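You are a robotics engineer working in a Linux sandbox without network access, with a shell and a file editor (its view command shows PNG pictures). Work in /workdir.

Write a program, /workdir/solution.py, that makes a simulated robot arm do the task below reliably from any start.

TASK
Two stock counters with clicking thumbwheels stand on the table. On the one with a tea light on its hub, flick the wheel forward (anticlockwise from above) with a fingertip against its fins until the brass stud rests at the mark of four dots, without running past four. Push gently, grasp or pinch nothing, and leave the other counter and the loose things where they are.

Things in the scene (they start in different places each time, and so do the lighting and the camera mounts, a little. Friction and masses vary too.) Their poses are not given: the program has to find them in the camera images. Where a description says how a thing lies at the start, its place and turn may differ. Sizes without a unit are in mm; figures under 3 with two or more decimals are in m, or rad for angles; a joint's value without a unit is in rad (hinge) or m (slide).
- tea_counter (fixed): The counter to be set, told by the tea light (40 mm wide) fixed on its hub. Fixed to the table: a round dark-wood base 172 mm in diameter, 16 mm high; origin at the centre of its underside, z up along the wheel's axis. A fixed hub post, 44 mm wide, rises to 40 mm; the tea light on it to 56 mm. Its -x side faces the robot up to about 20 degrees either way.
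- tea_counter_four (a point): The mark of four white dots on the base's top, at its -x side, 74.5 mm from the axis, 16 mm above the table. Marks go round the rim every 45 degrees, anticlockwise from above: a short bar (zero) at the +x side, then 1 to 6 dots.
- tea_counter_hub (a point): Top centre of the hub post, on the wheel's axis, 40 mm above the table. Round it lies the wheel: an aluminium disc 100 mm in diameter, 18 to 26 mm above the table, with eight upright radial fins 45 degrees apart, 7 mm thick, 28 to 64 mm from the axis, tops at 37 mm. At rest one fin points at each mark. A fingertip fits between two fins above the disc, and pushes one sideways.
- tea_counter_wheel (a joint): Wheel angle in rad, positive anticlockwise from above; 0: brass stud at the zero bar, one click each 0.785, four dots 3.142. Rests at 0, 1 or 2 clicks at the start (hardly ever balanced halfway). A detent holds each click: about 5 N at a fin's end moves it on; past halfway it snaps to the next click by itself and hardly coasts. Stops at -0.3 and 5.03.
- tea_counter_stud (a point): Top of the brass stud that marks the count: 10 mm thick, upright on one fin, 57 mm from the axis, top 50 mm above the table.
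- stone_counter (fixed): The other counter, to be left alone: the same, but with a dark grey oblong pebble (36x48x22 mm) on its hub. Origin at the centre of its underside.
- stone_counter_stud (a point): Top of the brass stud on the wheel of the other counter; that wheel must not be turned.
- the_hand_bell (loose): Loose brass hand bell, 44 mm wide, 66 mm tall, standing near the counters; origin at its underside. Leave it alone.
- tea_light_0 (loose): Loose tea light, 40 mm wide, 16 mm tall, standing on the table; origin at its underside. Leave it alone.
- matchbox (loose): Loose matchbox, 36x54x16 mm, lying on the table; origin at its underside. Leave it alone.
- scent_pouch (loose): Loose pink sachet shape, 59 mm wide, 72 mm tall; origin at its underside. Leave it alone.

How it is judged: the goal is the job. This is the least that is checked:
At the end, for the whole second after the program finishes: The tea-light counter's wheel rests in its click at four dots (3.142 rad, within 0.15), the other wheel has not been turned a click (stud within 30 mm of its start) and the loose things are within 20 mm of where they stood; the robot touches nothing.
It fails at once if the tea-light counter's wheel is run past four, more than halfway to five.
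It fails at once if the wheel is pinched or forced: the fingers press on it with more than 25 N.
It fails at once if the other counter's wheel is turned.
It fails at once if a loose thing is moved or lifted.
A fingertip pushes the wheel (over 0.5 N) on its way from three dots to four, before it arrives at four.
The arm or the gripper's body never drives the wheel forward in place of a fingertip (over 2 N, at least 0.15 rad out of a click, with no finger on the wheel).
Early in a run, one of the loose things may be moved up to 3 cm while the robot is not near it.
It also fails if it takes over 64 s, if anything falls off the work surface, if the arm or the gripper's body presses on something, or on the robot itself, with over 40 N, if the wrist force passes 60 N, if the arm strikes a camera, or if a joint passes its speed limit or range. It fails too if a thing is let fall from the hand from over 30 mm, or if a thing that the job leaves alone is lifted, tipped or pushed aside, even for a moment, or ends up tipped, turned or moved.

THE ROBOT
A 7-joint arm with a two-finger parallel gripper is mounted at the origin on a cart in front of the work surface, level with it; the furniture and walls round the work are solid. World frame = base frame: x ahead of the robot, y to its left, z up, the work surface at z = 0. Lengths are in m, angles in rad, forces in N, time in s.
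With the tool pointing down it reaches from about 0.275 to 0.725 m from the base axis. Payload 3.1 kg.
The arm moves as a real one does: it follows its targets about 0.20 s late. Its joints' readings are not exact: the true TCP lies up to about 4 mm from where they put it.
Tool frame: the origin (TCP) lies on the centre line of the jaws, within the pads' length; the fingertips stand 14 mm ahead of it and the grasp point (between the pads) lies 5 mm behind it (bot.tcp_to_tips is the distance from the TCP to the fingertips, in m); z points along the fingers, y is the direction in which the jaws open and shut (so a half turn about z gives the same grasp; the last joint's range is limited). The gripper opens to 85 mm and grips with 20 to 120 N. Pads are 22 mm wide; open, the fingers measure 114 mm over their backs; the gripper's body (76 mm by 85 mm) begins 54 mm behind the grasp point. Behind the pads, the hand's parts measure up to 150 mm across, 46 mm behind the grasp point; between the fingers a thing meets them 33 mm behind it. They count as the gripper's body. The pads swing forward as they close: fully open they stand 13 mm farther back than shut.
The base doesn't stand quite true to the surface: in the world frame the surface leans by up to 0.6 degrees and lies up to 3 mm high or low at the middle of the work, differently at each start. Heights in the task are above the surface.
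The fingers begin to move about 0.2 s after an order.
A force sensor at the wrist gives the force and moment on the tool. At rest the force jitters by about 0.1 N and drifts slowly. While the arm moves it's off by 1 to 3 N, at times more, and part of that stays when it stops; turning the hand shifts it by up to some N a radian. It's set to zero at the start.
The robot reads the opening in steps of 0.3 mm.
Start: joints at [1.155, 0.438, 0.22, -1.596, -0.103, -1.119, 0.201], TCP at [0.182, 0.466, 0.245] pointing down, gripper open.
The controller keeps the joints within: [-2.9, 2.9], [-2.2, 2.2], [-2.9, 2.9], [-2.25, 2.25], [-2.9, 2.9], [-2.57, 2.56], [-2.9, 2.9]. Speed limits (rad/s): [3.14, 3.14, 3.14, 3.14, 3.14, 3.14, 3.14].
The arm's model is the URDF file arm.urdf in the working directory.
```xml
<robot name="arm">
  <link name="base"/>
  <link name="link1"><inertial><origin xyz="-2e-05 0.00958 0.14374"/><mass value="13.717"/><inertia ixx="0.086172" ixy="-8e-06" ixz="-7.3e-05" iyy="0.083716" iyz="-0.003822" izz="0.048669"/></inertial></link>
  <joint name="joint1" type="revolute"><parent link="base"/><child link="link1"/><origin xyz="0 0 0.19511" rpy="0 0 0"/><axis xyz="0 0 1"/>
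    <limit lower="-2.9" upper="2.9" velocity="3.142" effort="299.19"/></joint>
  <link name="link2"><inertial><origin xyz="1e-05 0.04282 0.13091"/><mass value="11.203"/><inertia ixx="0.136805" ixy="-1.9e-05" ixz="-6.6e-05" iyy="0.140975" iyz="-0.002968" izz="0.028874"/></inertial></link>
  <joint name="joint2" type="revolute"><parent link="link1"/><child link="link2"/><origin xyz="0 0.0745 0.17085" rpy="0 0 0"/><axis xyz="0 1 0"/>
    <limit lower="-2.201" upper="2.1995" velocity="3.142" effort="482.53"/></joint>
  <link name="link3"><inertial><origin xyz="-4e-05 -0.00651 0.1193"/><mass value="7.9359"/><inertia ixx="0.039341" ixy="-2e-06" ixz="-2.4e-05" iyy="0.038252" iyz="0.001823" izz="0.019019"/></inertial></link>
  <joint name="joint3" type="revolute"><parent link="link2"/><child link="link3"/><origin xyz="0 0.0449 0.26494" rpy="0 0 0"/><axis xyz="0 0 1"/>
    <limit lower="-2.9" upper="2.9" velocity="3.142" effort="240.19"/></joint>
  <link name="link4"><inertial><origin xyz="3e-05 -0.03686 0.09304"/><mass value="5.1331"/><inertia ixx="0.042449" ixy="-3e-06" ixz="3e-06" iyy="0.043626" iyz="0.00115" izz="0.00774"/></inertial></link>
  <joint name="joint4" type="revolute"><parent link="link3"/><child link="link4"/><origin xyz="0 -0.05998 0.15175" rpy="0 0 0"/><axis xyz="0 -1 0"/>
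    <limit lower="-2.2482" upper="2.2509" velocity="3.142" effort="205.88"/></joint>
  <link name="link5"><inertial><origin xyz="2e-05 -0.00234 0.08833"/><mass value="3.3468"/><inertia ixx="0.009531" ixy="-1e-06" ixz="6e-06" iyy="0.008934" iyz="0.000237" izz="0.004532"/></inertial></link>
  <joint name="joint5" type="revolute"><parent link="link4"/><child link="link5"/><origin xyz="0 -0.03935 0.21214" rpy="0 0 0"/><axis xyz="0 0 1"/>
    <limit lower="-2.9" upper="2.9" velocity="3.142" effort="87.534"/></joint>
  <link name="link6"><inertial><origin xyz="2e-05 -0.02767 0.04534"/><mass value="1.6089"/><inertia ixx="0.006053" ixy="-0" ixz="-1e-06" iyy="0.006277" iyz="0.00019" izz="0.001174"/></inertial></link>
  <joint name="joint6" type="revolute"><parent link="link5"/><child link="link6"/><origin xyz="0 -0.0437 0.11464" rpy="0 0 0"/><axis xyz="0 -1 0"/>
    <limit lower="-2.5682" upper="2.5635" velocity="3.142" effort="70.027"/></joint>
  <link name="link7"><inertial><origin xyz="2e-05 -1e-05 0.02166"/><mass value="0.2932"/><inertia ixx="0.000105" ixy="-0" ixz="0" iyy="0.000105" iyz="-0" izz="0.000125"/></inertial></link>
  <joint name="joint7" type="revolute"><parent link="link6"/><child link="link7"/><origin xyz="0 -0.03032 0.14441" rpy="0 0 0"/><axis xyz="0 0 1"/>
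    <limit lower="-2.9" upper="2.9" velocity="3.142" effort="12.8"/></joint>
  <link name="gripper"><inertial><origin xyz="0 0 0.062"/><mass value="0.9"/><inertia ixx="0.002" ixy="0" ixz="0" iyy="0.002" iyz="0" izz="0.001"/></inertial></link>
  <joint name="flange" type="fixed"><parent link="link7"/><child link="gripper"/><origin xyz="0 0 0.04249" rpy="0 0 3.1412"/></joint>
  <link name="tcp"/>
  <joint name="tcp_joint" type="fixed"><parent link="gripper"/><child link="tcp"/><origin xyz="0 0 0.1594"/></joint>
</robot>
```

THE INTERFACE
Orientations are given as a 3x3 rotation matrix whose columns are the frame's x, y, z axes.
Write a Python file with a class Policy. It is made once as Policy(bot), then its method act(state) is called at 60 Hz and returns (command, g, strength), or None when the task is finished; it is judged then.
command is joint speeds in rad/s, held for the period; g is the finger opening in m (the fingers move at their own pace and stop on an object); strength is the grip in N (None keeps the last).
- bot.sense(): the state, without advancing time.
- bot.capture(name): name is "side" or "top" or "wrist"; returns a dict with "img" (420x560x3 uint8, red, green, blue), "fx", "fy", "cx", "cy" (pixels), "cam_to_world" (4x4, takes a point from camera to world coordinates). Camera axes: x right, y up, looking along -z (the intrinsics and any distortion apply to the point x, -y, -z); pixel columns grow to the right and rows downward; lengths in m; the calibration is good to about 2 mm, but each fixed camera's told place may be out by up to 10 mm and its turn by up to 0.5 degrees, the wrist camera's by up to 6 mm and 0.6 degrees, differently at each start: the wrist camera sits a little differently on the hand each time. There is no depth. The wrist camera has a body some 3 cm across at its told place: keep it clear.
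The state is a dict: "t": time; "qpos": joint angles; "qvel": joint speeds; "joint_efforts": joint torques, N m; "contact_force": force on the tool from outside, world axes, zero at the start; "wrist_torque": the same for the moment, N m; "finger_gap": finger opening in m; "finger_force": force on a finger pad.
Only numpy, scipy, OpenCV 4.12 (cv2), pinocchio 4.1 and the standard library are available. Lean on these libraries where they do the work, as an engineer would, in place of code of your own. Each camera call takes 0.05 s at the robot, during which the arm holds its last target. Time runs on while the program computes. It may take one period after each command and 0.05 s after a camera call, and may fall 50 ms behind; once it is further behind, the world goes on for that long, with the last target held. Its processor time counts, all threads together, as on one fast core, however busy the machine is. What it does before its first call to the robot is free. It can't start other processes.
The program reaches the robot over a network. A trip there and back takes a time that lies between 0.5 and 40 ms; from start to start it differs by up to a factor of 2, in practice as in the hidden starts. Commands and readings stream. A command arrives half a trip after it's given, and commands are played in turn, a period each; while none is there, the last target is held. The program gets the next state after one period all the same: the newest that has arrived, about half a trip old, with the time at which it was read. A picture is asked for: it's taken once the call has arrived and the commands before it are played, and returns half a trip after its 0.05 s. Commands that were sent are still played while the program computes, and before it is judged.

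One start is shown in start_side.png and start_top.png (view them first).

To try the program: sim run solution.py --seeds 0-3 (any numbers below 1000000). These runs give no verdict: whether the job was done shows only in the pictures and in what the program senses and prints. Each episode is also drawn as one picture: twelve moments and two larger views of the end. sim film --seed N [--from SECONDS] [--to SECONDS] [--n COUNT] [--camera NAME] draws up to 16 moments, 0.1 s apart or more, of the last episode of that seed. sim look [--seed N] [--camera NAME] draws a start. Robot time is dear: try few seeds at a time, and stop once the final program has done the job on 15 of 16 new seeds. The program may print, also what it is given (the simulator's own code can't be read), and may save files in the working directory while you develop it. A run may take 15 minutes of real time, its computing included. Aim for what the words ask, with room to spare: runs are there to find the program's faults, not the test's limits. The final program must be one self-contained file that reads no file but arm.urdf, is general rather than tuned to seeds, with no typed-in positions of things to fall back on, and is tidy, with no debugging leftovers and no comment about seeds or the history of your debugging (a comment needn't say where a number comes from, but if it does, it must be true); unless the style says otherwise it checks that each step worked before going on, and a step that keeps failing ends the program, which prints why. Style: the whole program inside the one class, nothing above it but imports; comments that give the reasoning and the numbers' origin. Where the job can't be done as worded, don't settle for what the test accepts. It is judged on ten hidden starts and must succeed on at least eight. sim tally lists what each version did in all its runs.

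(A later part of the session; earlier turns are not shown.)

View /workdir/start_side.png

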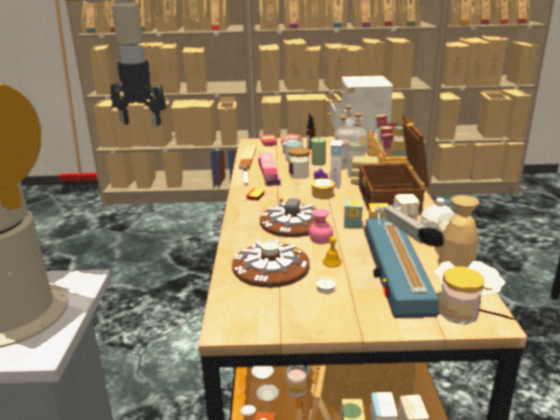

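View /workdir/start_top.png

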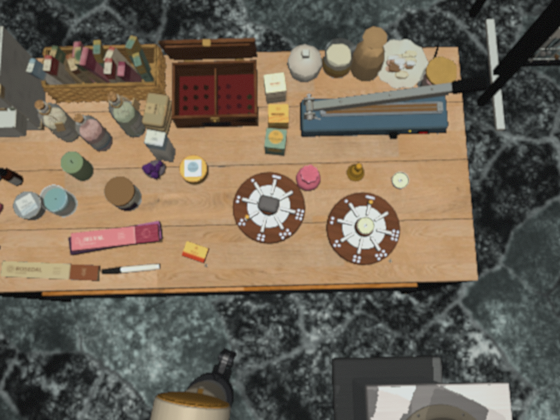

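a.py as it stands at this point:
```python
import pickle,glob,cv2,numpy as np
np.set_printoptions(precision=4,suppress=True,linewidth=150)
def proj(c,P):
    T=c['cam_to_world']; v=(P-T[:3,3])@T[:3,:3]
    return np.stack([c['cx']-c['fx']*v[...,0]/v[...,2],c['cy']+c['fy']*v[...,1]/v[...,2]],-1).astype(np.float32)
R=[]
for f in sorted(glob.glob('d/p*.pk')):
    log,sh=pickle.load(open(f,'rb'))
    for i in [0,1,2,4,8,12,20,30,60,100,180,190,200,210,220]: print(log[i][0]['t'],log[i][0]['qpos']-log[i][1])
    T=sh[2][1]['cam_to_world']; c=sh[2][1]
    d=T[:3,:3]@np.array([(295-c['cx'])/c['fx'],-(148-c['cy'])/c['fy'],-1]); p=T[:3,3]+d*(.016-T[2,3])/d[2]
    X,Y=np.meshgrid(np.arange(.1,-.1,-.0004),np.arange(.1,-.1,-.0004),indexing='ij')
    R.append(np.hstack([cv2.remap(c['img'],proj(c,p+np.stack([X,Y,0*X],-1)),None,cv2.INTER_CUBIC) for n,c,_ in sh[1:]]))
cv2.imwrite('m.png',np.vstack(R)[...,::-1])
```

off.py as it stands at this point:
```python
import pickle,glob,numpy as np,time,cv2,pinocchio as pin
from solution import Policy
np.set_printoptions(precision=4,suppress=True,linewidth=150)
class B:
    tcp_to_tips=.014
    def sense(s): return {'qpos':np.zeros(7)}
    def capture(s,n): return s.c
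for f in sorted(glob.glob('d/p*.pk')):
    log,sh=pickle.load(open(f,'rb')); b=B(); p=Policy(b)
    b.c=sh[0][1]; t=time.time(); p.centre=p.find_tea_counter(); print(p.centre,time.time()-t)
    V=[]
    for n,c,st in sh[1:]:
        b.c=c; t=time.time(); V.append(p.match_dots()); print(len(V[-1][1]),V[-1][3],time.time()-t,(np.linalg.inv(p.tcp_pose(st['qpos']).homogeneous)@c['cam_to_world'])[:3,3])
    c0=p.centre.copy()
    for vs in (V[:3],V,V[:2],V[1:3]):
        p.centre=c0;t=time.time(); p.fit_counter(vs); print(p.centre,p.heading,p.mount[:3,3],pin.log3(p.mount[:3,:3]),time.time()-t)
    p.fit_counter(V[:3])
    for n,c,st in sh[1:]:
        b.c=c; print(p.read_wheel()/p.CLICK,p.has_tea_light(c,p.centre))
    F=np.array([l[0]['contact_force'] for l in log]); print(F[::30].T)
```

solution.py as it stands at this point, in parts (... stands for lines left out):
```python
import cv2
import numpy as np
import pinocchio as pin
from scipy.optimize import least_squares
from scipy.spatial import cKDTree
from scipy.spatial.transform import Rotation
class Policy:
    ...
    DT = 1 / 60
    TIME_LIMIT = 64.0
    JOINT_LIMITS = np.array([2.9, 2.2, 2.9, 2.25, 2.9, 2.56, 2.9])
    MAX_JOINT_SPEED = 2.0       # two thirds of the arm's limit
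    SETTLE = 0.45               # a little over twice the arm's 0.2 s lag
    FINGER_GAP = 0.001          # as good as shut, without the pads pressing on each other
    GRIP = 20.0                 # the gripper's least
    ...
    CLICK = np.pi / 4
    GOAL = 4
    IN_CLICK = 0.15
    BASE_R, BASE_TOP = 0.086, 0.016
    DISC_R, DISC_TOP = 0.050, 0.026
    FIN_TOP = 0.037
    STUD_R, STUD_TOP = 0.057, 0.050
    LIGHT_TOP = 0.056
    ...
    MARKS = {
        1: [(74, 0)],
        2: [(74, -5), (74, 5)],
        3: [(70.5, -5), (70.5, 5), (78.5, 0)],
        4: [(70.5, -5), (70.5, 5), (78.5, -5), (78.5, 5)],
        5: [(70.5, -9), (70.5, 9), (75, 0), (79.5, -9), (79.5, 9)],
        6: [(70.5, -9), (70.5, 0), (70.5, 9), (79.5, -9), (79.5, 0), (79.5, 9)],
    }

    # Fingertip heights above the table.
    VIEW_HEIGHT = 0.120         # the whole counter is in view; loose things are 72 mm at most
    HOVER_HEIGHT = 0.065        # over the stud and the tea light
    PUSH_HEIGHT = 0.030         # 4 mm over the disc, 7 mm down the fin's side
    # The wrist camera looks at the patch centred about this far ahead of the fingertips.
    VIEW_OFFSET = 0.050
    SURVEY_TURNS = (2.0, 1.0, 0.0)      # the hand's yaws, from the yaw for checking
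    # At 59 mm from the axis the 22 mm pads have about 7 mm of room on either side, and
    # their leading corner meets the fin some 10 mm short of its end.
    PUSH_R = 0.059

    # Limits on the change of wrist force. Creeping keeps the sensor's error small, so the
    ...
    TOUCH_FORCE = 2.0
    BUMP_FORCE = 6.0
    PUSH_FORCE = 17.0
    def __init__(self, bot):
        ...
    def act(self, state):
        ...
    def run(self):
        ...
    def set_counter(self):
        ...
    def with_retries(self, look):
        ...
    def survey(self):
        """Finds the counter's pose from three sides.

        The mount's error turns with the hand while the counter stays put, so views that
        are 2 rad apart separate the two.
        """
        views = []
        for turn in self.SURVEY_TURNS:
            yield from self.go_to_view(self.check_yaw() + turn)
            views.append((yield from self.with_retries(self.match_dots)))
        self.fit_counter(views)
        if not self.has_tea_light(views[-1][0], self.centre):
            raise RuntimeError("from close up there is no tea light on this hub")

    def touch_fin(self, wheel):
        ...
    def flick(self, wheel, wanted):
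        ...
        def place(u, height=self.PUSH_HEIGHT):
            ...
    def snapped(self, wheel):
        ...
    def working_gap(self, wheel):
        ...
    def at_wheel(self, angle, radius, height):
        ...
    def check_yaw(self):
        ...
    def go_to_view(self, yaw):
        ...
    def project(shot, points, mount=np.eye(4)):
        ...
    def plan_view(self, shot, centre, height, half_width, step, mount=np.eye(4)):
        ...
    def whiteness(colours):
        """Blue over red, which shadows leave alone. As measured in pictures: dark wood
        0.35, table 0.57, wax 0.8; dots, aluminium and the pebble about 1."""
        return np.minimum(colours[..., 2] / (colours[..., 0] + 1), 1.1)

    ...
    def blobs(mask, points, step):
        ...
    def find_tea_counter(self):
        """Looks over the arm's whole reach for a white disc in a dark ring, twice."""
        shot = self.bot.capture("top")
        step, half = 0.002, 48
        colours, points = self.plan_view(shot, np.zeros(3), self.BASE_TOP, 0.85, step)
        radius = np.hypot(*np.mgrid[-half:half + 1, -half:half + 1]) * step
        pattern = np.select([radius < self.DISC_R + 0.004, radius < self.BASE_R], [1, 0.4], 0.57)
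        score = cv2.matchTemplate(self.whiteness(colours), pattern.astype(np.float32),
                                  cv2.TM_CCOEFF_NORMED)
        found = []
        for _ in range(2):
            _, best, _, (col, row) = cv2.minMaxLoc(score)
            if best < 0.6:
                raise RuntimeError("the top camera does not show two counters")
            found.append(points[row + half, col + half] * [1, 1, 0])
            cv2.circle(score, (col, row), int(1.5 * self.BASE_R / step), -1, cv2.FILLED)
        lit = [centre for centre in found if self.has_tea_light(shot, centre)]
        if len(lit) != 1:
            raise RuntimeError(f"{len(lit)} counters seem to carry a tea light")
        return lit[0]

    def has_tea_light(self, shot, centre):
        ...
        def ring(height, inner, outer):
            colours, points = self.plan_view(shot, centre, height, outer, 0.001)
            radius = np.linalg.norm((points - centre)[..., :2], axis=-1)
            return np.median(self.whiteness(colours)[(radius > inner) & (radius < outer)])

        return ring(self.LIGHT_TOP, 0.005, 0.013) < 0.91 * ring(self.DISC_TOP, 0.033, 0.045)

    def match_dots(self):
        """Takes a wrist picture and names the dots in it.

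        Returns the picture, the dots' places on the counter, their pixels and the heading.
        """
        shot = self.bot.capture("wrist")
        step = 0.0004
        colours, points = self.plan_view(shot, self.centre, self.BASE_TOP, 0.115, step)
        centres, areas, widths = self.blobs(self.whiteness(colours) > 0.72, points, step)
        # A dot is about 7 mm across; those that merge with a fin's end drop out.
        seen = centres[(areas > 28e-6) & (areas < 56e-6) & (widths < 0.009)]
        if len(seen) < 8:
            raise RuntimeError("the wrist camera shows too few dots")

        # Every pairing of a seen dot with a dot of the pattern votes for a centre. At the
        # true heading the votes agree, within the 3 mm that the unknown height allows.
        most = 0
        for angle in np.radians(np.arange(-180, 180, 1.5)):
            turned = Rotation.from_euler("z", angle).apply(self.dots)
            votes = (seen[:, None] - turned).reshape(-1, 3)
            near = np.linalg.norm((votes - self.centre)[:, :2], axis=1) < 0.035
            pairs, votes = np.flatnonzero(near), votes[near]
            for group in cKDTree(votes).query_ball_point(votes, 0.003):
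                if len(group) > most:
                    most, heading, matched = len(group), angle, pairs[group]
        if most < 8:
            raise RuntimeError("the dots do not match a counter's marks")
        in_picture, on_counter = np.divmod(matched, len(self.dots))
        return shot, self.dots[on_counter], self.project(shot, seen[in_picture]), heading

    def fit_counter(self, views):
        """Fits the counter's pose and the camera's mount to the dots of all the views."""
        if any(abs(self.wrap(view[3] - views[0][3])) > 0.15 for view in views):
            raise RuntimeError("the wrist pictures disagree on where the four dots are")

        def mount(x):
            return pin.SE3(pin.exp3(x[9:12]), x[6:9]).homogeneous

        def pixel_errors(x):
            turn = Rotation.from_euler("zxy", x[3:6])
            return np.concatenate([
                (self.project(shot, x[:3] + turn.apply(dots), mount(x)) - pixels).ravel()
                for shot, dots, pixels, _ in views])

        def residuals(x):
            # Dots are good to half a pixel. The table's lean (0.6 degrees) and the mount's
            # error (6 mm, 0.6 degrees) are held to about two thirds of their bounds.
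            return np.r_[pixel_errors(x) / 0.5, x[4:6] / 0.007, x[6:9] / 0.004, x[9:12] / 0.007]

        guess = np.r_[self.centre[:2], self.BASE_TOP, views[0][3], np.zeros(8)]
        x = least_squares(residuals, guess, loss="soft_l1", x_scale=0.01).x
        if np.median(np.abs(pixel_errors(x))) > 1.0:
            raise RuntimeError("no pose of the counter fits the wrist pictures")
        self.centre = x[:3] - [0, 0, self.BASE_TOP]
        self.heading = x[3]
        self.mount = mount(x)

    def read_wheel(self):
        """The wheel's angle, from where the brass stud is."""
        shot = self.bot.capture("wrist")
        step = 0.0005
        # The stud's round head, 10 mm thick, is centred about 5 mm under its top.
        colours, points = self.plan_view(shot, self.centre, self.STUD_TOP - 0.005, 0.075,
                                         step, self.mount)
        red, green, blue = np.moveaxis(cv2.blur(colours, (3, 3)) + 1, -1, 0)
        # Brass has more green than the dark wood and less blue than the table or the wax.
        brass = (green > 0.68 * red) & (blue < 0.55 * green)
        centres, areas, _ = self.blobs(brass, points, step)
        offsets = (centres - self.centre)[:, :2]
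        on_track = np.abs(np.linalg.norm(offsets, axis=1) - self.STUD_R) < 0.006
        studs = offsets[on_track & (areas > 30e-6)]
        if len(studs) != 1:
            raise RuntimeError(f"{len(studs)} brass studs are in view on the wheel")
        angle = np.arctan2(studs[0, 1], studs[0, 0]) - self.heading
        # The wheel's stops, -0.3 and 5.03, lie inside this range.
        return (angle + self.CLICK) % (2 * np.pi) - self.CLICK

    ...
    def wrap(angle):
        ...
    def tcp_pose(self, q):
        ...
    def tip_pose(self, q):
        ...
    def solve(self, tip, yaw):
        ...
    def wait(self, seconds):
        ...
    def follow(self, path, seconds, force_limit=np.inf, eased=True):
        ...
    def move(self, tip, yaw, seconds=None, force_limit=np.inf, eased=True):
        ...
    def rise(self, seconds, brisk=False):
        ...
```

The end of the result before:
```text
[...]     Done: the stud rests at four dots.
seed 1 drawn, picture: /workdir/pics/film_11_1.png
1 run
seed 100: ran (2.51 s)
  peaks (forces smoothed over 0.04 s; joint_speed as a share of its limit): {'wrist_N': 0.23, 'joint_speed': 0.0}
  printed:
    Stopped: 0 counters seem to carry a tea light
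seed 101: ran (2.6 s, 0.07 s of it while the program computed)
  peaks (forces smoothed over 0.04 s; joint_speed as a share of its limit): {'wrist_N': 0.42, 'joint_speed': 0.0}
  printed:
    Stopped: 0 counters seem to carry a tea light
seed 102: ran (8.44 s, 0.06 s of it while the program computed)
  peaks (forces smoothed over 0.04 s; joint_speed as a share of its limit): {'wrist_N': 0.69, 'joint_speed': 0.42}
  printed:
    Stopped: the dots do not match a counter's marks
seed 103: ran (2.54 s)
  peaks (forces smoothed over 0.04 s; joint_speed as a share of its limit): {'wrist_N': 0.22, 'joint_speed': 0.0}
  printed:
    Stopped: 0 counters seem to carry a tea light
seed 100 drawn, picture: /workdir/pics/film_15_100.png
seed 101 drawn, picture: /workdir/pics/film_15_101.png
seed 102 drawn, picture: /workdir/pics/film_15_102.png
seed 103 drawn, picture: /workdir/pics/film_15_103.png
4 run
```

```bash
cd /workdir; cat > grab.py <<'E'
import pickle,zlib
class Policy:
    def __init__(s,bot):
        c=bot.capture('top'); n=f"d/top_{zlib.crc32(c['cam_to_world'].tobytes())}.pk"; pickle.dump(c,open(n,'wb')); print(n)
    def act(s,st): return None
E
sim run grab.py --seeds 100-119 | grep -E "^seed.*ran|d/top" | paste - - | awk '{print $2,$NF}' | tr -d : > tops.txt
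cat > off2.py <<'E'
import pickle,numpy as np,cv2
from solution import Policy
np.set_printoptions(precision=3,suppress=True,linewidth=150)
class B:
    tcp_to_tips=.014
    def sense(s): return {'qpos':np.zeros(7)}
    def capture(s,n): return s.c
R=[]
for l in open('tops.txt'):
    sd,f=l.split(); b=B(); b.c=pickle.load(open(f,'rb')); p=Policy(b); out=[];T=[]
    def h(shot,c):
        r=[]
        for z,i,o in ((.056,.005,.013),(.026,.033,.045)):
            col,pts=p.plan_view(shot,c,z,o,.001); rad=np.linalg.norm((pts-c)[...,:2],axis=-1); r.append(np.median(col[(rad>i)&(rad<o)],0))
        out.append(f'{c[:2]} {r[0].round()} {r[1].round()}'); T.append(p.plan_view(shot,c,.02,.1,.001)[0][::-1,::-1]); return len(T)==1
    p.has_tea_light=h
    try: p.find_tea_counter()
    except RuntimeError as e: print(e); continue
    print(sd,*out); im=np.hstack(T).astype(np.uint8).copy(); cv2.putText(im,sd,(0,15),0,.5,(0,0,255)); R.append(im)
cv2.imwrite('m.png',np.vstack([np.hstack(R[i:i+4]) for i in range(0,len(R)-3,4)])[...,::-1])
E
python off2.py
```

View /workdir/m.png

View /workdir/pics/film_15_102.png

```text
100 [0.548 0.032] [240. 240. 220.] [236. 234. 236.] [0.57 0.38] [136. 130. 127.] [238. 239. 241.]
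101 [0.518 0.394] [241. 241. 224.] [241. 241. 242.] [ 0.556 -0.004] [119. 118. 121.] [240. 239. 240.]
102 [0.558 0.056] [118. 117. 119.] [226. 230. 234.] [0.518 0.36 ] [239. 234. 216.] [234. 237. 240.]
103 [0.52  0.398] [122. 123. 126.] [236. 237. 238.] [0.58  0.114] [237. 238. 229.] [236. 237. 238.]
104 [0.54  0.422] [116. 117. 119.] [241. 241. 243.] [0.52  0.092] [242. 238. 219.] [242. 243. 244.]
105 [0.516 0.33 ] [240. 241. 229.] [239. 240. 242.] [0.518 0.018] [122. 123. 124.] [236. 238. 238.]
106 [0.484 0.008] [79. 79. 81.] [152. 154. 156.] [0.524 0.294] [183. 174. 150.] [156. 159. 161.]
107 [0.532 0.352] [108. 108. 110.] [217. 219. 223.] [0.514 0.01 ] [218. 220. 208.] [216. 218. 222.]
108 [0.508 0.338] [103. 105. 107.] [229. 234. 233.] [0.614 0.042] [231. 226. 201.] [220. 226. 225.]
109 [0.566 0.02 ] [109. 110. 112.] [232. 232. 235.] [0.508 0.334] [238. 234. 215.] [236. 237. 239.]
110 [0.538 0.41 ] [99. 99. 99.] [196. 199. 192.] [0.49 0.08] [225. 218. 187.] [195. 197. 190.]
111 [0.53  0.028] [80. 78. 76.] [155. 152. 154.] [0.57  0.252] [239. 231. 201.] [212. 208. 209.]
112 [0.56 0.37] [103. 101. 102.] [212. 215. 213.] [0.574 0.076] [231. 222. 193.] [211. 214. 213.]
113 [0.588 0.384] [229. 229. 215.] [227. 227. 229.] [0.566 0.062] [114. 113. 116.] [227. 227. 229.]
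114 [0.546 0.258] [224. 226. 222.] [222. 223. 227.] [ 0.554 -0.012] [119. 117. 118.] [221. 223. 226.]
115 [0.564 0.3  ] [225. 228. 221.] [224. 227. 231.] [0.546 0.022] [115. 116. 119.] [224. 227. 231.]
116 [0.536 0.374] [233. 235. 220.] [233. 234. 236.] [0.586 0.026] [136. 129. 125.] [229. 229. 230.]
117 [0.53 0.34] [111. 112. 114.] [208. 210. 217.] [0.5   0.128] [238. 234. 213.] [210. 212. 219.]
118 [0.52 0.07] [101. 101. 103.] [206. 209. 213.] [0.554 0.366] [220. 221. 198.] [212. 214. 217.]
119 [0.566 0.388] [243. 241. 226.] [243. 244. 245.] [0.59  0.058] [116. 117. 122.] [240. 241. 243.]
```

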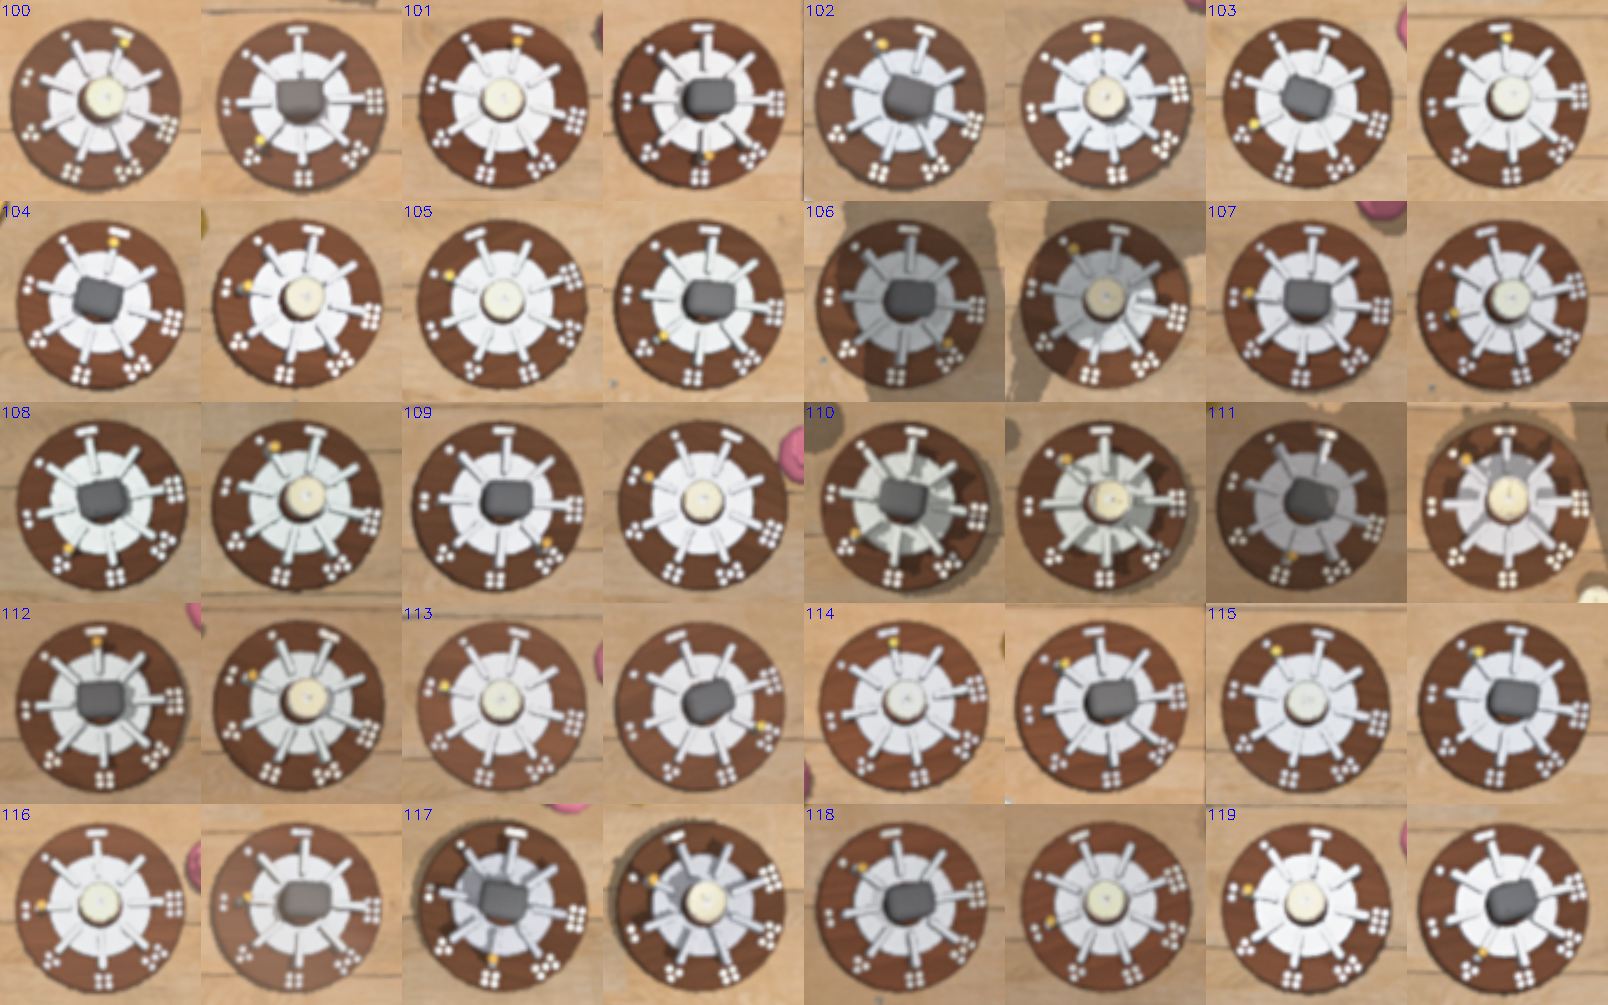

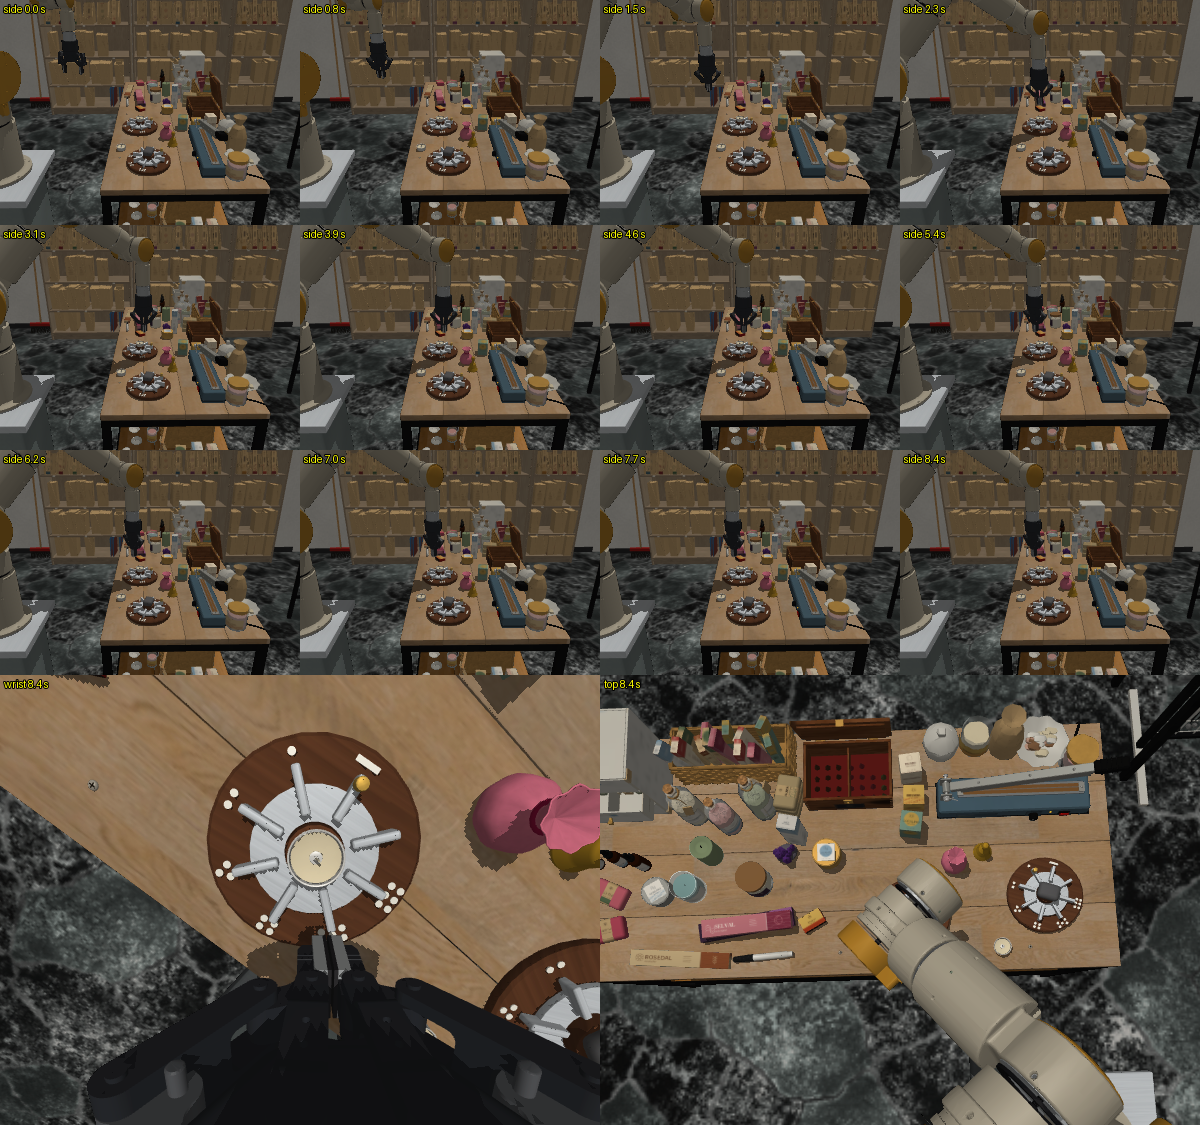

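```bash
cd /workdir; python - <<'E'
s=open('solution.py').read()
def rep(a,b):
    global s
    assert a in s,a
    s=s.replace(a,b)
a=s.index("        lit = [centre"); b=s.index("    def match_dots")
s=s[:a]+'''        shades = [self.hub_brightness(shot, centre) for centre in found]
        if max(shades) < 1.3 * min(shades):
            raise RuntimeError("the tea light cannot be told from the pebble")
        return found[np.argmax(shades)]

    def hub_brightness(self, shot, centre):
        """The thing on the hub against the disc round it, which shares its lighting.

        As measured in pictures: the tea light 1 or more, the pebble 0.5 to 0.6.
        """
        def ring(height, inner, outer):
            colours, points = self.plan_view(shot, centre, height, outer, 0.001)
            radius = np.linalg.norm((points - centre)[..., :2], axis=-1)
            return np.median(colours[..., 0][(radius > inner) & (radius < outer)])

        return ring(self.LIGHT_TOP, 0.005, 0.013) / ring(self.DISC_TOP, 0.033, 0.045)

'''+s[b:]
rep("if not self.has_tea_light(views[-1][0], self.centre):","if max(self.hub_brightness(view[0], self.centre) for view in views) < 0.75:")
rep("""        centres, areas, widths = self.blobs(self.whiteness(colours) > 0.72, points, step)
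        # A dot is about 7 mm across; those that merge with a fin's end drop out.
        seen = centres[(areas > 28e-6) & (areas < 56e-6) & (widths < 0.009)]
""","""        # Cut between the dark wood and the aluminium, each about a third of the counter.
        white = self.whiteness(colours)
        on_base = np.linalg.norm((points - self.centre)[..., :2], axis=-1) < self.BASE_R
        white = white > np.percentile(white[on_base], [15, 85]).mean()
        # A dot is about 7 mm across. Paring 2 mm off all round parts it from its neighbours
        # and from a fin that just touches it, and leaves a core about 3 mm across.
        depth = cv2.distanceTransform(white.astype(np.uint8), cv2.DIST_L2, 5) * step
        centres, areas, widths = self.blobs(depth > 0.002, points, step)
        seen = centres[(areas > 4e-6) & (widths < 0.005)]
""")
rep("""        Returns the picture, the dots' places on the counter, their pixels and the heading.
""","""        Improves the centre, so that the next view is better aimed. Returns the picture,
        the dots' places on the counter, their pixels and the heading.
""")
rep("""                    most, heading, matched = len(group), angle, pairs[group]
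""","""                    most, heading, matched = len(group), angle, pairs[group]
                    middle = votes[group].mean(axis=0)
""")
rep("""        in_picture, on_counter =""","""        self.centre = middle - [0, 0, self.BASE_TOP]
        in_picture, on_counter =""")
rep("""    VIEW_HEIGHT = 0.120 ""","""    VIEW_HEIGHT = 0.130 """)
rep("""    # The wrist camera looks at the patch centred about this far ahead of the fingertips.
    VIEW_OFFSET = 0.050""","""    # With the axis this far ahead of the fingertips, they hide none of the dots.
    VIEW_OFFSET = 0.062""")
rep("table 0.57, wax 0.8; dots, aluminium and the pebble about 1.","table 0.57, dots and aluminium about 1.")
open('solution.py','w').write(s)
E
cat solution.py > dbg.py; cat >> dbg.py <<'E'

import pickle
Base=Policy
class Policy(Base):
    def set_counter(s):
        s.centre=c=s.find_tea_counter(); S=[]
        for t in s.SURVEY_TURNS:
            yield from s.go_to_view(s.check_yaw()+t); S.append(s.bot.capture('wrist'))
        n=f'd/w_{c[0]:.3f}_{c[1]:.3f}.pk'; pickle.dump((c,S),open(n,'wb')); print(n)
E
sim run dbg.py --seeds 100,102,103,106,110,111,114,116,117 | grep -v -E "drawn|printed|peaks"
cat > off3.py <<'E'
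import pickle,glob,numpy as np,cv2
from solution import Policy
np.set_printoptions(precision=4,suppress=True,linewidth=150)
class B:
    tcp_to_tips=.014
    def sense(s): return {'qpos':np.zeros(7)}
    def capture(s,n): return s.c
R=[]
for f in sorted(glob.glob('d/w_*.pk')):
    c,S=pickle.load(open(f,'rb')); b=B(); p=Policy(b); p.centre=c; V=[]; row=[]
    for sh in S:
        b.c=sh; im=sh['img'].copy()
        try:
            V.append(p.match_dots())
            for u in V[-1][2]: cv2.circle(im,tuple(int(round(x)) for x in u),2,(255,0,0),-1)
        except RuntimeError as e: print(e)
        row.append(im[:290,140:450])
    R.append(np.hstack(row)); p.fit_counter(V); print(f,[len(v[1]) for v in V],p.centre,round(p.heading,3),p.mount[:3,3],[round(float(p.hub_brightness(s,p.centre)),2) for s in S])
    for sh in S:
        b.c=sh
        try: w=p.read_wheel()
        except RuntimeError as e: print(e); continue
        a=w+p.heading; st=p.centre+[.057*np.cos(a),.057*np.sin(a),0]
        col,_=p.plan_view(sh,st,.045,.003,.0005,p.mount); col=col.reshape(-1,3)
        wood=p.plan_view(sh,p.centre+[.075*np.cos(p.heading-.785),.075*np.sin(p.heading-.785),0],.016,.005,.0005,p.mount)[0].reshape(-1,3)
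        print('   ',round(w/p.CLICK,2),'stud g/r',np.percentile(col[:,1]/col[:,0],[10,50]).round(2),'b/g',np.percentile(col[:,2]/col[:,1],[50,90]).round(2),'wood',np.median(wood[:,1]/wood[:,0]).round(2),np.median(wood[:,2]/wood[:,1]).round(2))
R.append(R[-1]*0); n=len(R)//2
cv2.imwrite('m.png',np.hstack([np.vstack(R[:n]),np.vstack(R[n:2*n])])[...,::-1])
E
python off3.py
```

View /workdir/m.png

```text
seed 100: ran (8.43 s)
    d/w_0.548_0.032.pk
seed 102: ran (7.27 s, 0.05 s of it while the program computed)
    d/w_0.518_0.360.pk
seed 103: ran (8.24 s)
    d/w_0.580_0.114.pk
seed 106: ran (7.4 s)
    d/w_0.524_0.294.pk
seed 110: ran (8.06 s)
    d/w_0.490_0.080.pk
seed 111: ran (7.78 s, 0.07 s of it while the program computed)
    d/w_0.570_0.252.pk
seed 114: ran (7.61 s)
    d/w_0.546_0.258.pk
seed 116: ran (7.27 s)
    d/w_0.536_0.374.pk
seed 117: ran (7.89 s)
    d/w_0.500_0.128.pk
9 run
d/w_0.490_0.080.pk [20, 18, 16] [0.5032 0.0827 0.0025] 0.017 [-0.002   0.0012  0.0002] [1.09, 1.09, 1.09]
    1.0 stud g/r [0.81 0.82] b/g [0.4  0.41] wood 0.61 0.6
    1.0 stud g/r [0.81 0.82] b/g [0.4  0.41] wood 0.6 0.59
    1.0 stud g/r [0.8  0.81] b/g [0.4  0.41] wood 0.59 0.59
d/w_0.500_0.128.pk [17, 17, 17] [ 0.5035  0.1229 -0.0058] 0.383 [-0.0027 -0.004  -0.001 ] [1.13, 1.14, 1.14]
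    0.99 stud g/r [0.78 0.78] b/g [0.38 0.39] wood 0.62 0.58
    0.99 stud g/r [0.77 0.78] b/g [0.38 0.39] wood 0.62 0.58
    0.99 stud g/r [0.81 0.82] b/g [0.39 0.4 ] wood 0.62 0.57
d/w_0.518_0.360.pk [14, 11, 14] [ 0.5051  0.3527 -0.0079] 0.156 [-0.0014 -0.004  -0.0008] [1.09, 1.1, 1.09]
    -0.01 stud g/r [0.83 0.85] b/g [0.43 0.45] wood 0.62 0.62
    -0.01 stud g/r [0.83 0.85] b/g [0.42 0.44] wood 0.62 0.62
    -0.01 stud g/r [0.82 0.84] b/g [0.42 0.44] wood 0.61 0.61
d/w_0.524_0.294.pk [20, 19, 17] [0.5241 0.2998 0.001 ] -0.202 [-0.0027 -0.0018 -0.0005] [1.15, 1.14, 1.16]
    1.0 stud g/r [0.81 0.81] b/g [0.43 0.44] wood 0.69 0.72
    0.99 stud g/r [0.81 0.82] b/g [0.4  0.41] wood 0.67 0.69
    1.0 stud g/r [0.8  0.81] b/g [0.4  0.41] wood 0.62 0.61
d/w_0.536_0.374.pk [20, 19, 18] [0.536  0.3646 0.0018] 0.04 [ 0.0006 -0.006  -0.0011] [1.11, 1.09, 1.0]
    2.0 stud g/r [0.8  0.82] b/g [0.4  0.41] wood 0.6 0.6
    2.0 stud g/r [0.8  0.83] b/g [0.41 0.42] wood 0.6 0.6
    2.0 stud g/r [0.79 0.81] b/g [0.4  0.41] wood 0.59 0.59
d/w_0.546_0.258.pk [20, 19, 17] [ 0.5555  0.2665 -0.0044] 0.212 [-0.002 -0.    -0.   ] [1.01, 1.01, 1.01]
    -0.0 stud g/r [0.82 0.83] b/g [0.39 0.41] wood 0.6 0.58
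    -0.0 stud g/r [0.82 0.84] b/g [0.39 0.41] wood 0.59 0.57
    0.0 stud g/r [0.81 0.85] b/g [0.39 0.4 ] wood 0.59 0.56
d/w_0.548_0.032.pk [18, 17, 16] [ 0.5479  0.0489 -0.    ] -0.365 [-0.0019  0.0013  0.0004] [1.08, 1.09, 1.05]
    0.01 stud g/r [0.82 0.84] b/g [0.41 0.44] wood 0.66 0.7
    0.01 stud g/r [0.81 0.82] b/g [0.39 0.42] wood 0.64 0.67
    0.02 stud g/r [0.86 0.92] b/g [0.41 0.42] wood 0.64 0.66
d/w_0.570_0.252.pk [20, 17, 16] [0.5659 0.2625 0.003 ] 0.027 [-0.0028 -0.0002 -0.    ] [1.12, 1.13, 1.46]
    1.01 stud g/r [0.8  0.81] b/g [0.41 0.42] wood 0.66 0.66
    1.0 stud g/r [0.8  0.81] b/g [0.38 0.39] wood 0.67 0.69
    1.0 stud g/r [0.79 0.8 ] b/g [0.36 0.37] wood 0.64 0.63
d/w_0.580_0.114.pk [19, 17, 16] [ 0.5765  0.0955 -0.0029] 0.069 [-0.0047  0.0006  0.0002] [0.85, 1.05, 1.0]
    -0.02 stud g/r [0.85 0.85] b/g [0.49 0.5 ] wood 0.71 0.73
    -0.02 stud g/r [0.86 0.91] b/g [0.47 0.48] wood 0.69 0.71
    -0.01 stud g/r [0.89 0.93] b/g [0.49 0.51] wood 0.66 0.65
```

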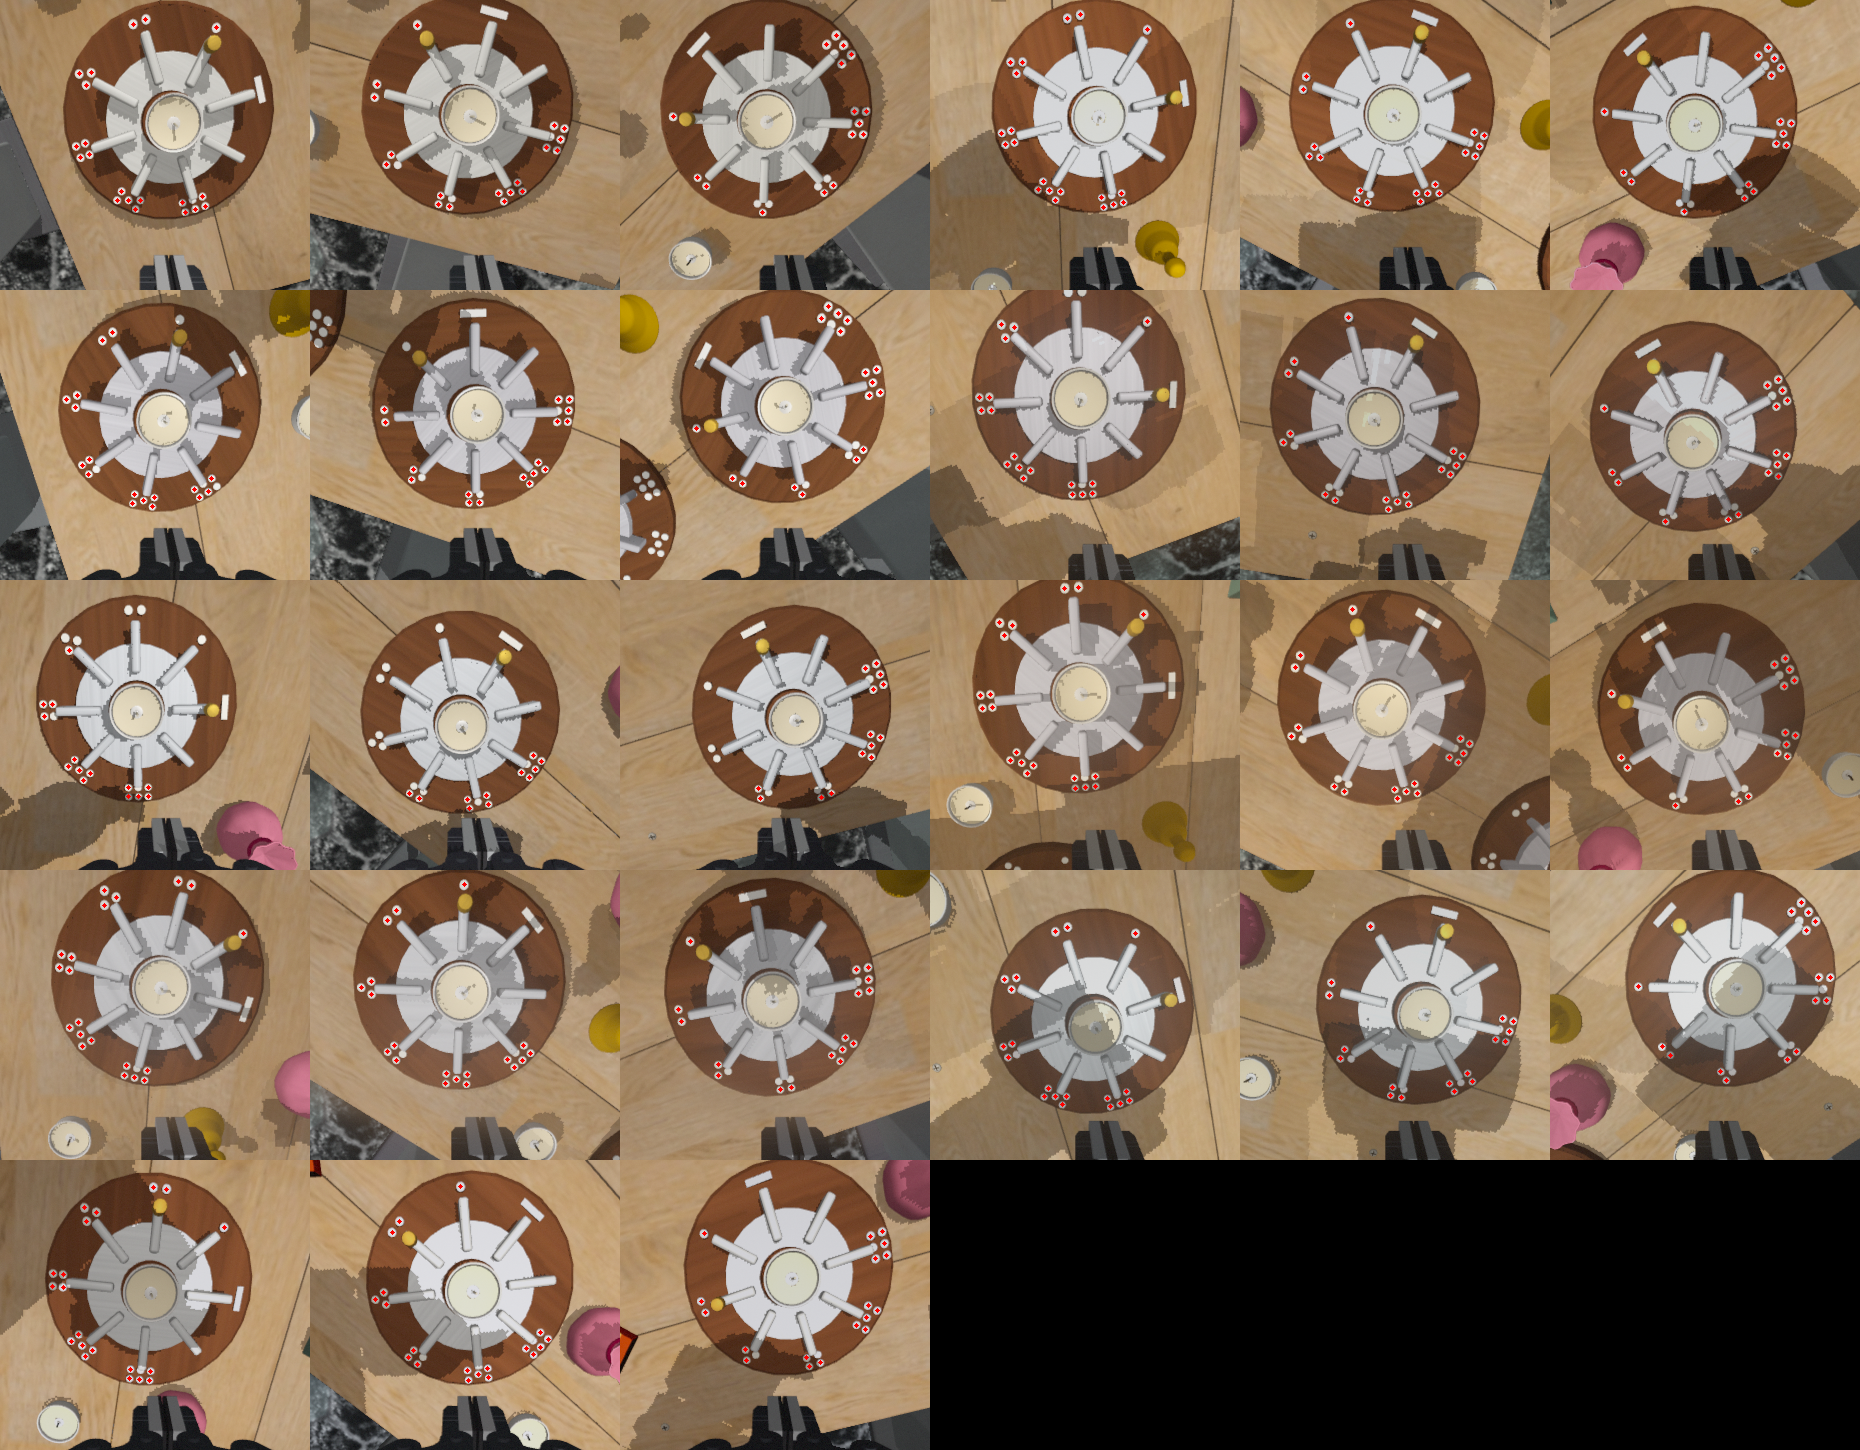

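```bash
cd /workdir; python - <<'E'
s=open('solution.py').read()
def rep(a,b):
    global s
    assert a in s,a
    s=s.replace(a,b)
a=s.index("        # Every pairing of"); b=s.index("    def fit_counter")
s=s[:a]+'''        # Every pairing of a seen dot with a dot of the pattern votes for a centre. At the
        # true heading the votes agree to within 4 mm, half the spacing of the dots.
        matched = []
        for angle in np.radians(np.arange(-180, 180, 1.5)):
            turned = Rotation.from_euler("z", angle).apply(self.dots)
            votes = (seen[:, None] - turned).reshape(-1, 3)
            pairs = np.flatnonzero(np.linalg.norm((votes - self.centre)[:, :2], axis=1) < 0.04)
            for group in cKDTree(votes[pairs]).query_ball_point(votes[pairs], 0.004):
                if len(group) > len(matched):
                    matched = pairs[group]
        if len(matched) < 6:
            raise RuntimeError("the dots do not match a counter's marks")

        # An error in height shows as scale. Fit that too, then pair all the dots again.
        in_picture, on_counter = np.divmod(matched, len(self.dots))
        fit, _ = cv2.estimateAffinePartial2D(self.dots[on_counter, :2], seen[in_picture, :2],
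                                             ransacReprojThreshold=0.002)
        expected = self.dots[:, :2] @ fit[:, :2].T + fit[:, 2]
        distance, nearest = cKDTree(expected).query(seen[:, :2])
        good = distance < 0.0015
        if good.sum() < 8:
            raise RuntimeError("too few dots lie where a counter's marks would")
        self.centre = np.r_[fit[:, 2], self.centre[2]]
        heading = np.arctan2(fit[1, 0], fit[0, 0])
        return shot, self.dots[nearest[good]], self.project(shot, seen[good]), heading

'''+s[b:]
rep("""        # Brass has more green than the dark wood and less blue than the table or the wax.
        brass = (green > 0.68 * red) & (blue < 0.55 * green)
""","""        # Yellowness, as measured in pictures: brass over 0.4, the woods about 0.25 or less.
        brass = (green - blue) / red > 0.33
""")
rep("VIEW_OFFSET = 0.062","VIEW_OFFSET = 0.058")
rep("the tea light 1 or more, the pebble 0.5 to 0.6.","the tea light about 1, the pebble 0.5 to 0.6.")
open('solution.py','w').write(s)
E
python off3.py | cut -c1-110; python off.py 2>&1 | head -12; python - <<'E'
import pickle,numpy as np
from solution import Policy
class B:
    def sense(s): return {'qpos':np.zeros(7)}
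    def capture(s,n): return s.c
for l in open('tops.txt'):
    sd,f=l.split(); b=B(); b.c=pickle.load(open(f,'rb')); p=Policy(b); c=p.find_tea_counter(); print(sd,c[:2].round(3),round(float(p.hub_brightness(b.c,c)),2),end=' | ')
E
```

```text
d/w_0.490_0.080.pk [20, 18, 16] [0.5032 0.0827 0.0025] 0.017 [-0.002   0.0012  0.0002] [1.09, 1.09, 1.09]
    1.0 stud g/r [0.81 0.82] b/g [0.4  0.41] wood 0.61 0.6
    1.0 stud g/r [0.81 0.82] b/g [0.4  0.41] wood 0.6 0.59
    1.0 stud g/r [0.8  0.81] b/g [0.4  0.41] wood 0.59 0.59
d/w_0.500_0.128.pk [19, 17, 17] [ 0.5035  0.1228 -0.0057] 0.382 [-0.0027 -0.0039 -0.001 ] [1.13, 1.14, 1.14]
    0.99 stud g/r [0.78 0.78] b/g [0.38 0.39] wood 0.62 0.58
    1.0 stud g/r [0.77 0.78] b/g [0.38 0.39] wood 0.62 0.58
    0.99 stud g/r [0.81 0.82] b/g [0.39 0.4 ] wood 0.62 0.57
d/w_0.518_0.360.pk [19, 17, 17] [ 0.5053  0.3526 -0.0071] 0.154 [-0.0012 -0.0036 -0.0008] [1.09, 1.1, 1.09]
    -0.0 stud g/r [0.84 0.85] b/g [0.43 0.45] wood 0.62 0.62
    -0.01 stud g/r [0.84 0.85] b/g [0.42 0.44] wood 0.62 0.62
    -0.0 stud g/r [0.83 0.85] b/g [0.42 0.44] wood 0.61 0.61
d/w_0.524_0.294.pk [20, 19, 17] [0.5241 0.2998 0.001 ] -0.202 [-0.0027 -0.0018 -0.0005] [1.15, 1.14, 1.16]
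    1.0 stud g/r [0.81 0.81] b/g [0.43 0.44] wood 0.69 0.72
    0.99 stud g/r [0.81 0.82] b/g [0.4  0.41] wood 0.67 0.69
    0.99 stud g/r [0.8  0.81] b/g [0.4  0.41] wood 0.62 0.61
d/w_0.536_0.374.pk [20, 19, 18] [0.536  0.3646 0.0018] 0.04 [ 0.0006 -0.006  -0.0011] [1.11, 1.09, 1.0]
    2.0 stud g/r [0.8  0.82] b/g [0.4  0.41] wood 0.6 0.6
    2.0 stud g/r [0.8  0.83] b/g [0.41 0.42] wood 0.6 0.6
    2.0 stud g/r [0.79 0.82] b/g [0.39 0.41] wood 0.59 0.59
d/w_0.546_0.258.pk [20, 19, 17] [ 0.5555  0.2665 -0.0044] 0.212 [-0.0021  0.      0.    ] [1.01, 1.01, 1.01]
    -0.0 stud g/r [0.82 0.83] b/g [0.39 0.41] wood 0.6 0.58
    -0.0 stud g/r [0.82 0.84] b/g [0.39 0.41] wood 0.59 0.57
    -0.0 stud g/r [0.81 0.84] b/g [0.39 0.4 ] wood 0.59 0.56
d/w_0.548_0.032.pk [18, 17, 16] [ 0.5479  0.0489 -0.    ] -0.365 [-0.0019  0.0013  0.0004] [1.08, 1.09, 1.05]
    0.01 stud g/r [0.82 0.84] b/g [0.41 0.44] wood 0.66 0.7
    0.01 stud g/r [0.81 0.82] b/g [0.39 0.42] wood 0.64 0.67
    0.02 stud g/r [0.86 0.92] b/g [0.41 0.42] wood 0.64 0.66
d/w_0.570_0.252.pk [20, 17, 16] [0.5659 0.2625 0.0029] 0.028 [-0.0028 -0.0002 -0.0001] [1.12, 1.13, 1.46]
    1.0 stud g/r [0.8  0.81] b/g [0.41 0.42] wood 0.66 0.66
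    1.0 stud g/r [0.8  0.81] b/g [0.38 0.39] wood 0.67 0.69
    1.0 stud g/r [0.79 0.8 ] b/g [0.36 0.37] wood 0.64 0.63
d/w_0.580_0.114.pk [19, 17, 16] [ 0.5765  0.0955 -0.003 ] 0.069 [-0.0048  0.0005  0.0002] [0.85, 1.05, 1.0]
    -0.02 stud g/r [0.85 0.86] b/g [0.49 0.5 ] wood 0.71 0.73
    -0.02 stud g/r [0.87 0.91] b/g [0.47 0.48] wood 0.69 0.71
    -0.01 stud g/r [0.89 0.93] b/g [0.49 0.51] wood 0.66 0.65
[0.57  0.106 0.   ] 0.2932443618774414
15 -0.19144351420315908 0.20043182373046875 [ 0.0781 -0.012  -0.1293]
17 -0.19184713665012984 0.1919705867767334 [ 0.0781 -0.012  -0.1293]
19 -0.19150059222049973 0.20113277435302734 [ 0.0781 -0.012  -0.1293]
13 -0.19194290390543117 0.18791723251342773 [ 0.0781 -0.012  -0.1293]
[ 0.5585  0.1044 -0.0032] -0.19323314922890444 [-0.0033  0.0025  0.0007] [-0.0015  0.0031  0.0008] 0.0947415828704834
[ 0.5585  0.1044 -0.0031] -0.19348297295759848 [-0.0031  0.0018  0.0006] [0.0013 0.0035 0.0009] 0.09549665451049805
[ 0.5585  0.1045 -0.0031] -0.1933215175895789 [-0.0043  0.0021  0.0006] [ 0.0002 -0.0006 -0.0003] 0.08885025978088379
[ 0.5584  0.1044 -0.0032] -0.1929191129073606 [-0.0035  0.0028  0.0007] [-0.0026  0.0024  0.0007] 0.08280491828918457
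Traceback (most recent call last):
  File "/workdir/off.py", line 19, in <module>
    b.c=c; print(p.read_wheel()/p.CLICK,p.has_tea_light(c,p.centre))
100 [0.548 0.032] 1.02 | 101 [0.518 0.394] 1.0 | 102 [0.518 0.36 ] 1.02 | 103 [0.58  0.114] 1.0 | 104 [0.52  0.092] 1.0 | 105 [0.516 0.33 ] 1.0 | 106 [0.524 0.294] 1.17 | 107 [0.514 0.01 ] 1.01 | 108 [0.614 0.042] 1.05 | 109 [0.508 0.334] 1.01 | 110 [0.49 0.08] 1.16 | 111 [0.57  0.252] 1.13 | 112 [0.574 0.076] 1.09 | 113 [0.588 0.384] 1.01 | 114 [0.546 0.258] 1.01 | 115 [0.564 0.3  ] 1.01 | 116 [0.536 0.374] 1.0 | 117 [0.5   0.128] 1.14 | 118 [0.554 0.366] 1.04 | 119 [0.566 0.388] 1.0 |
```

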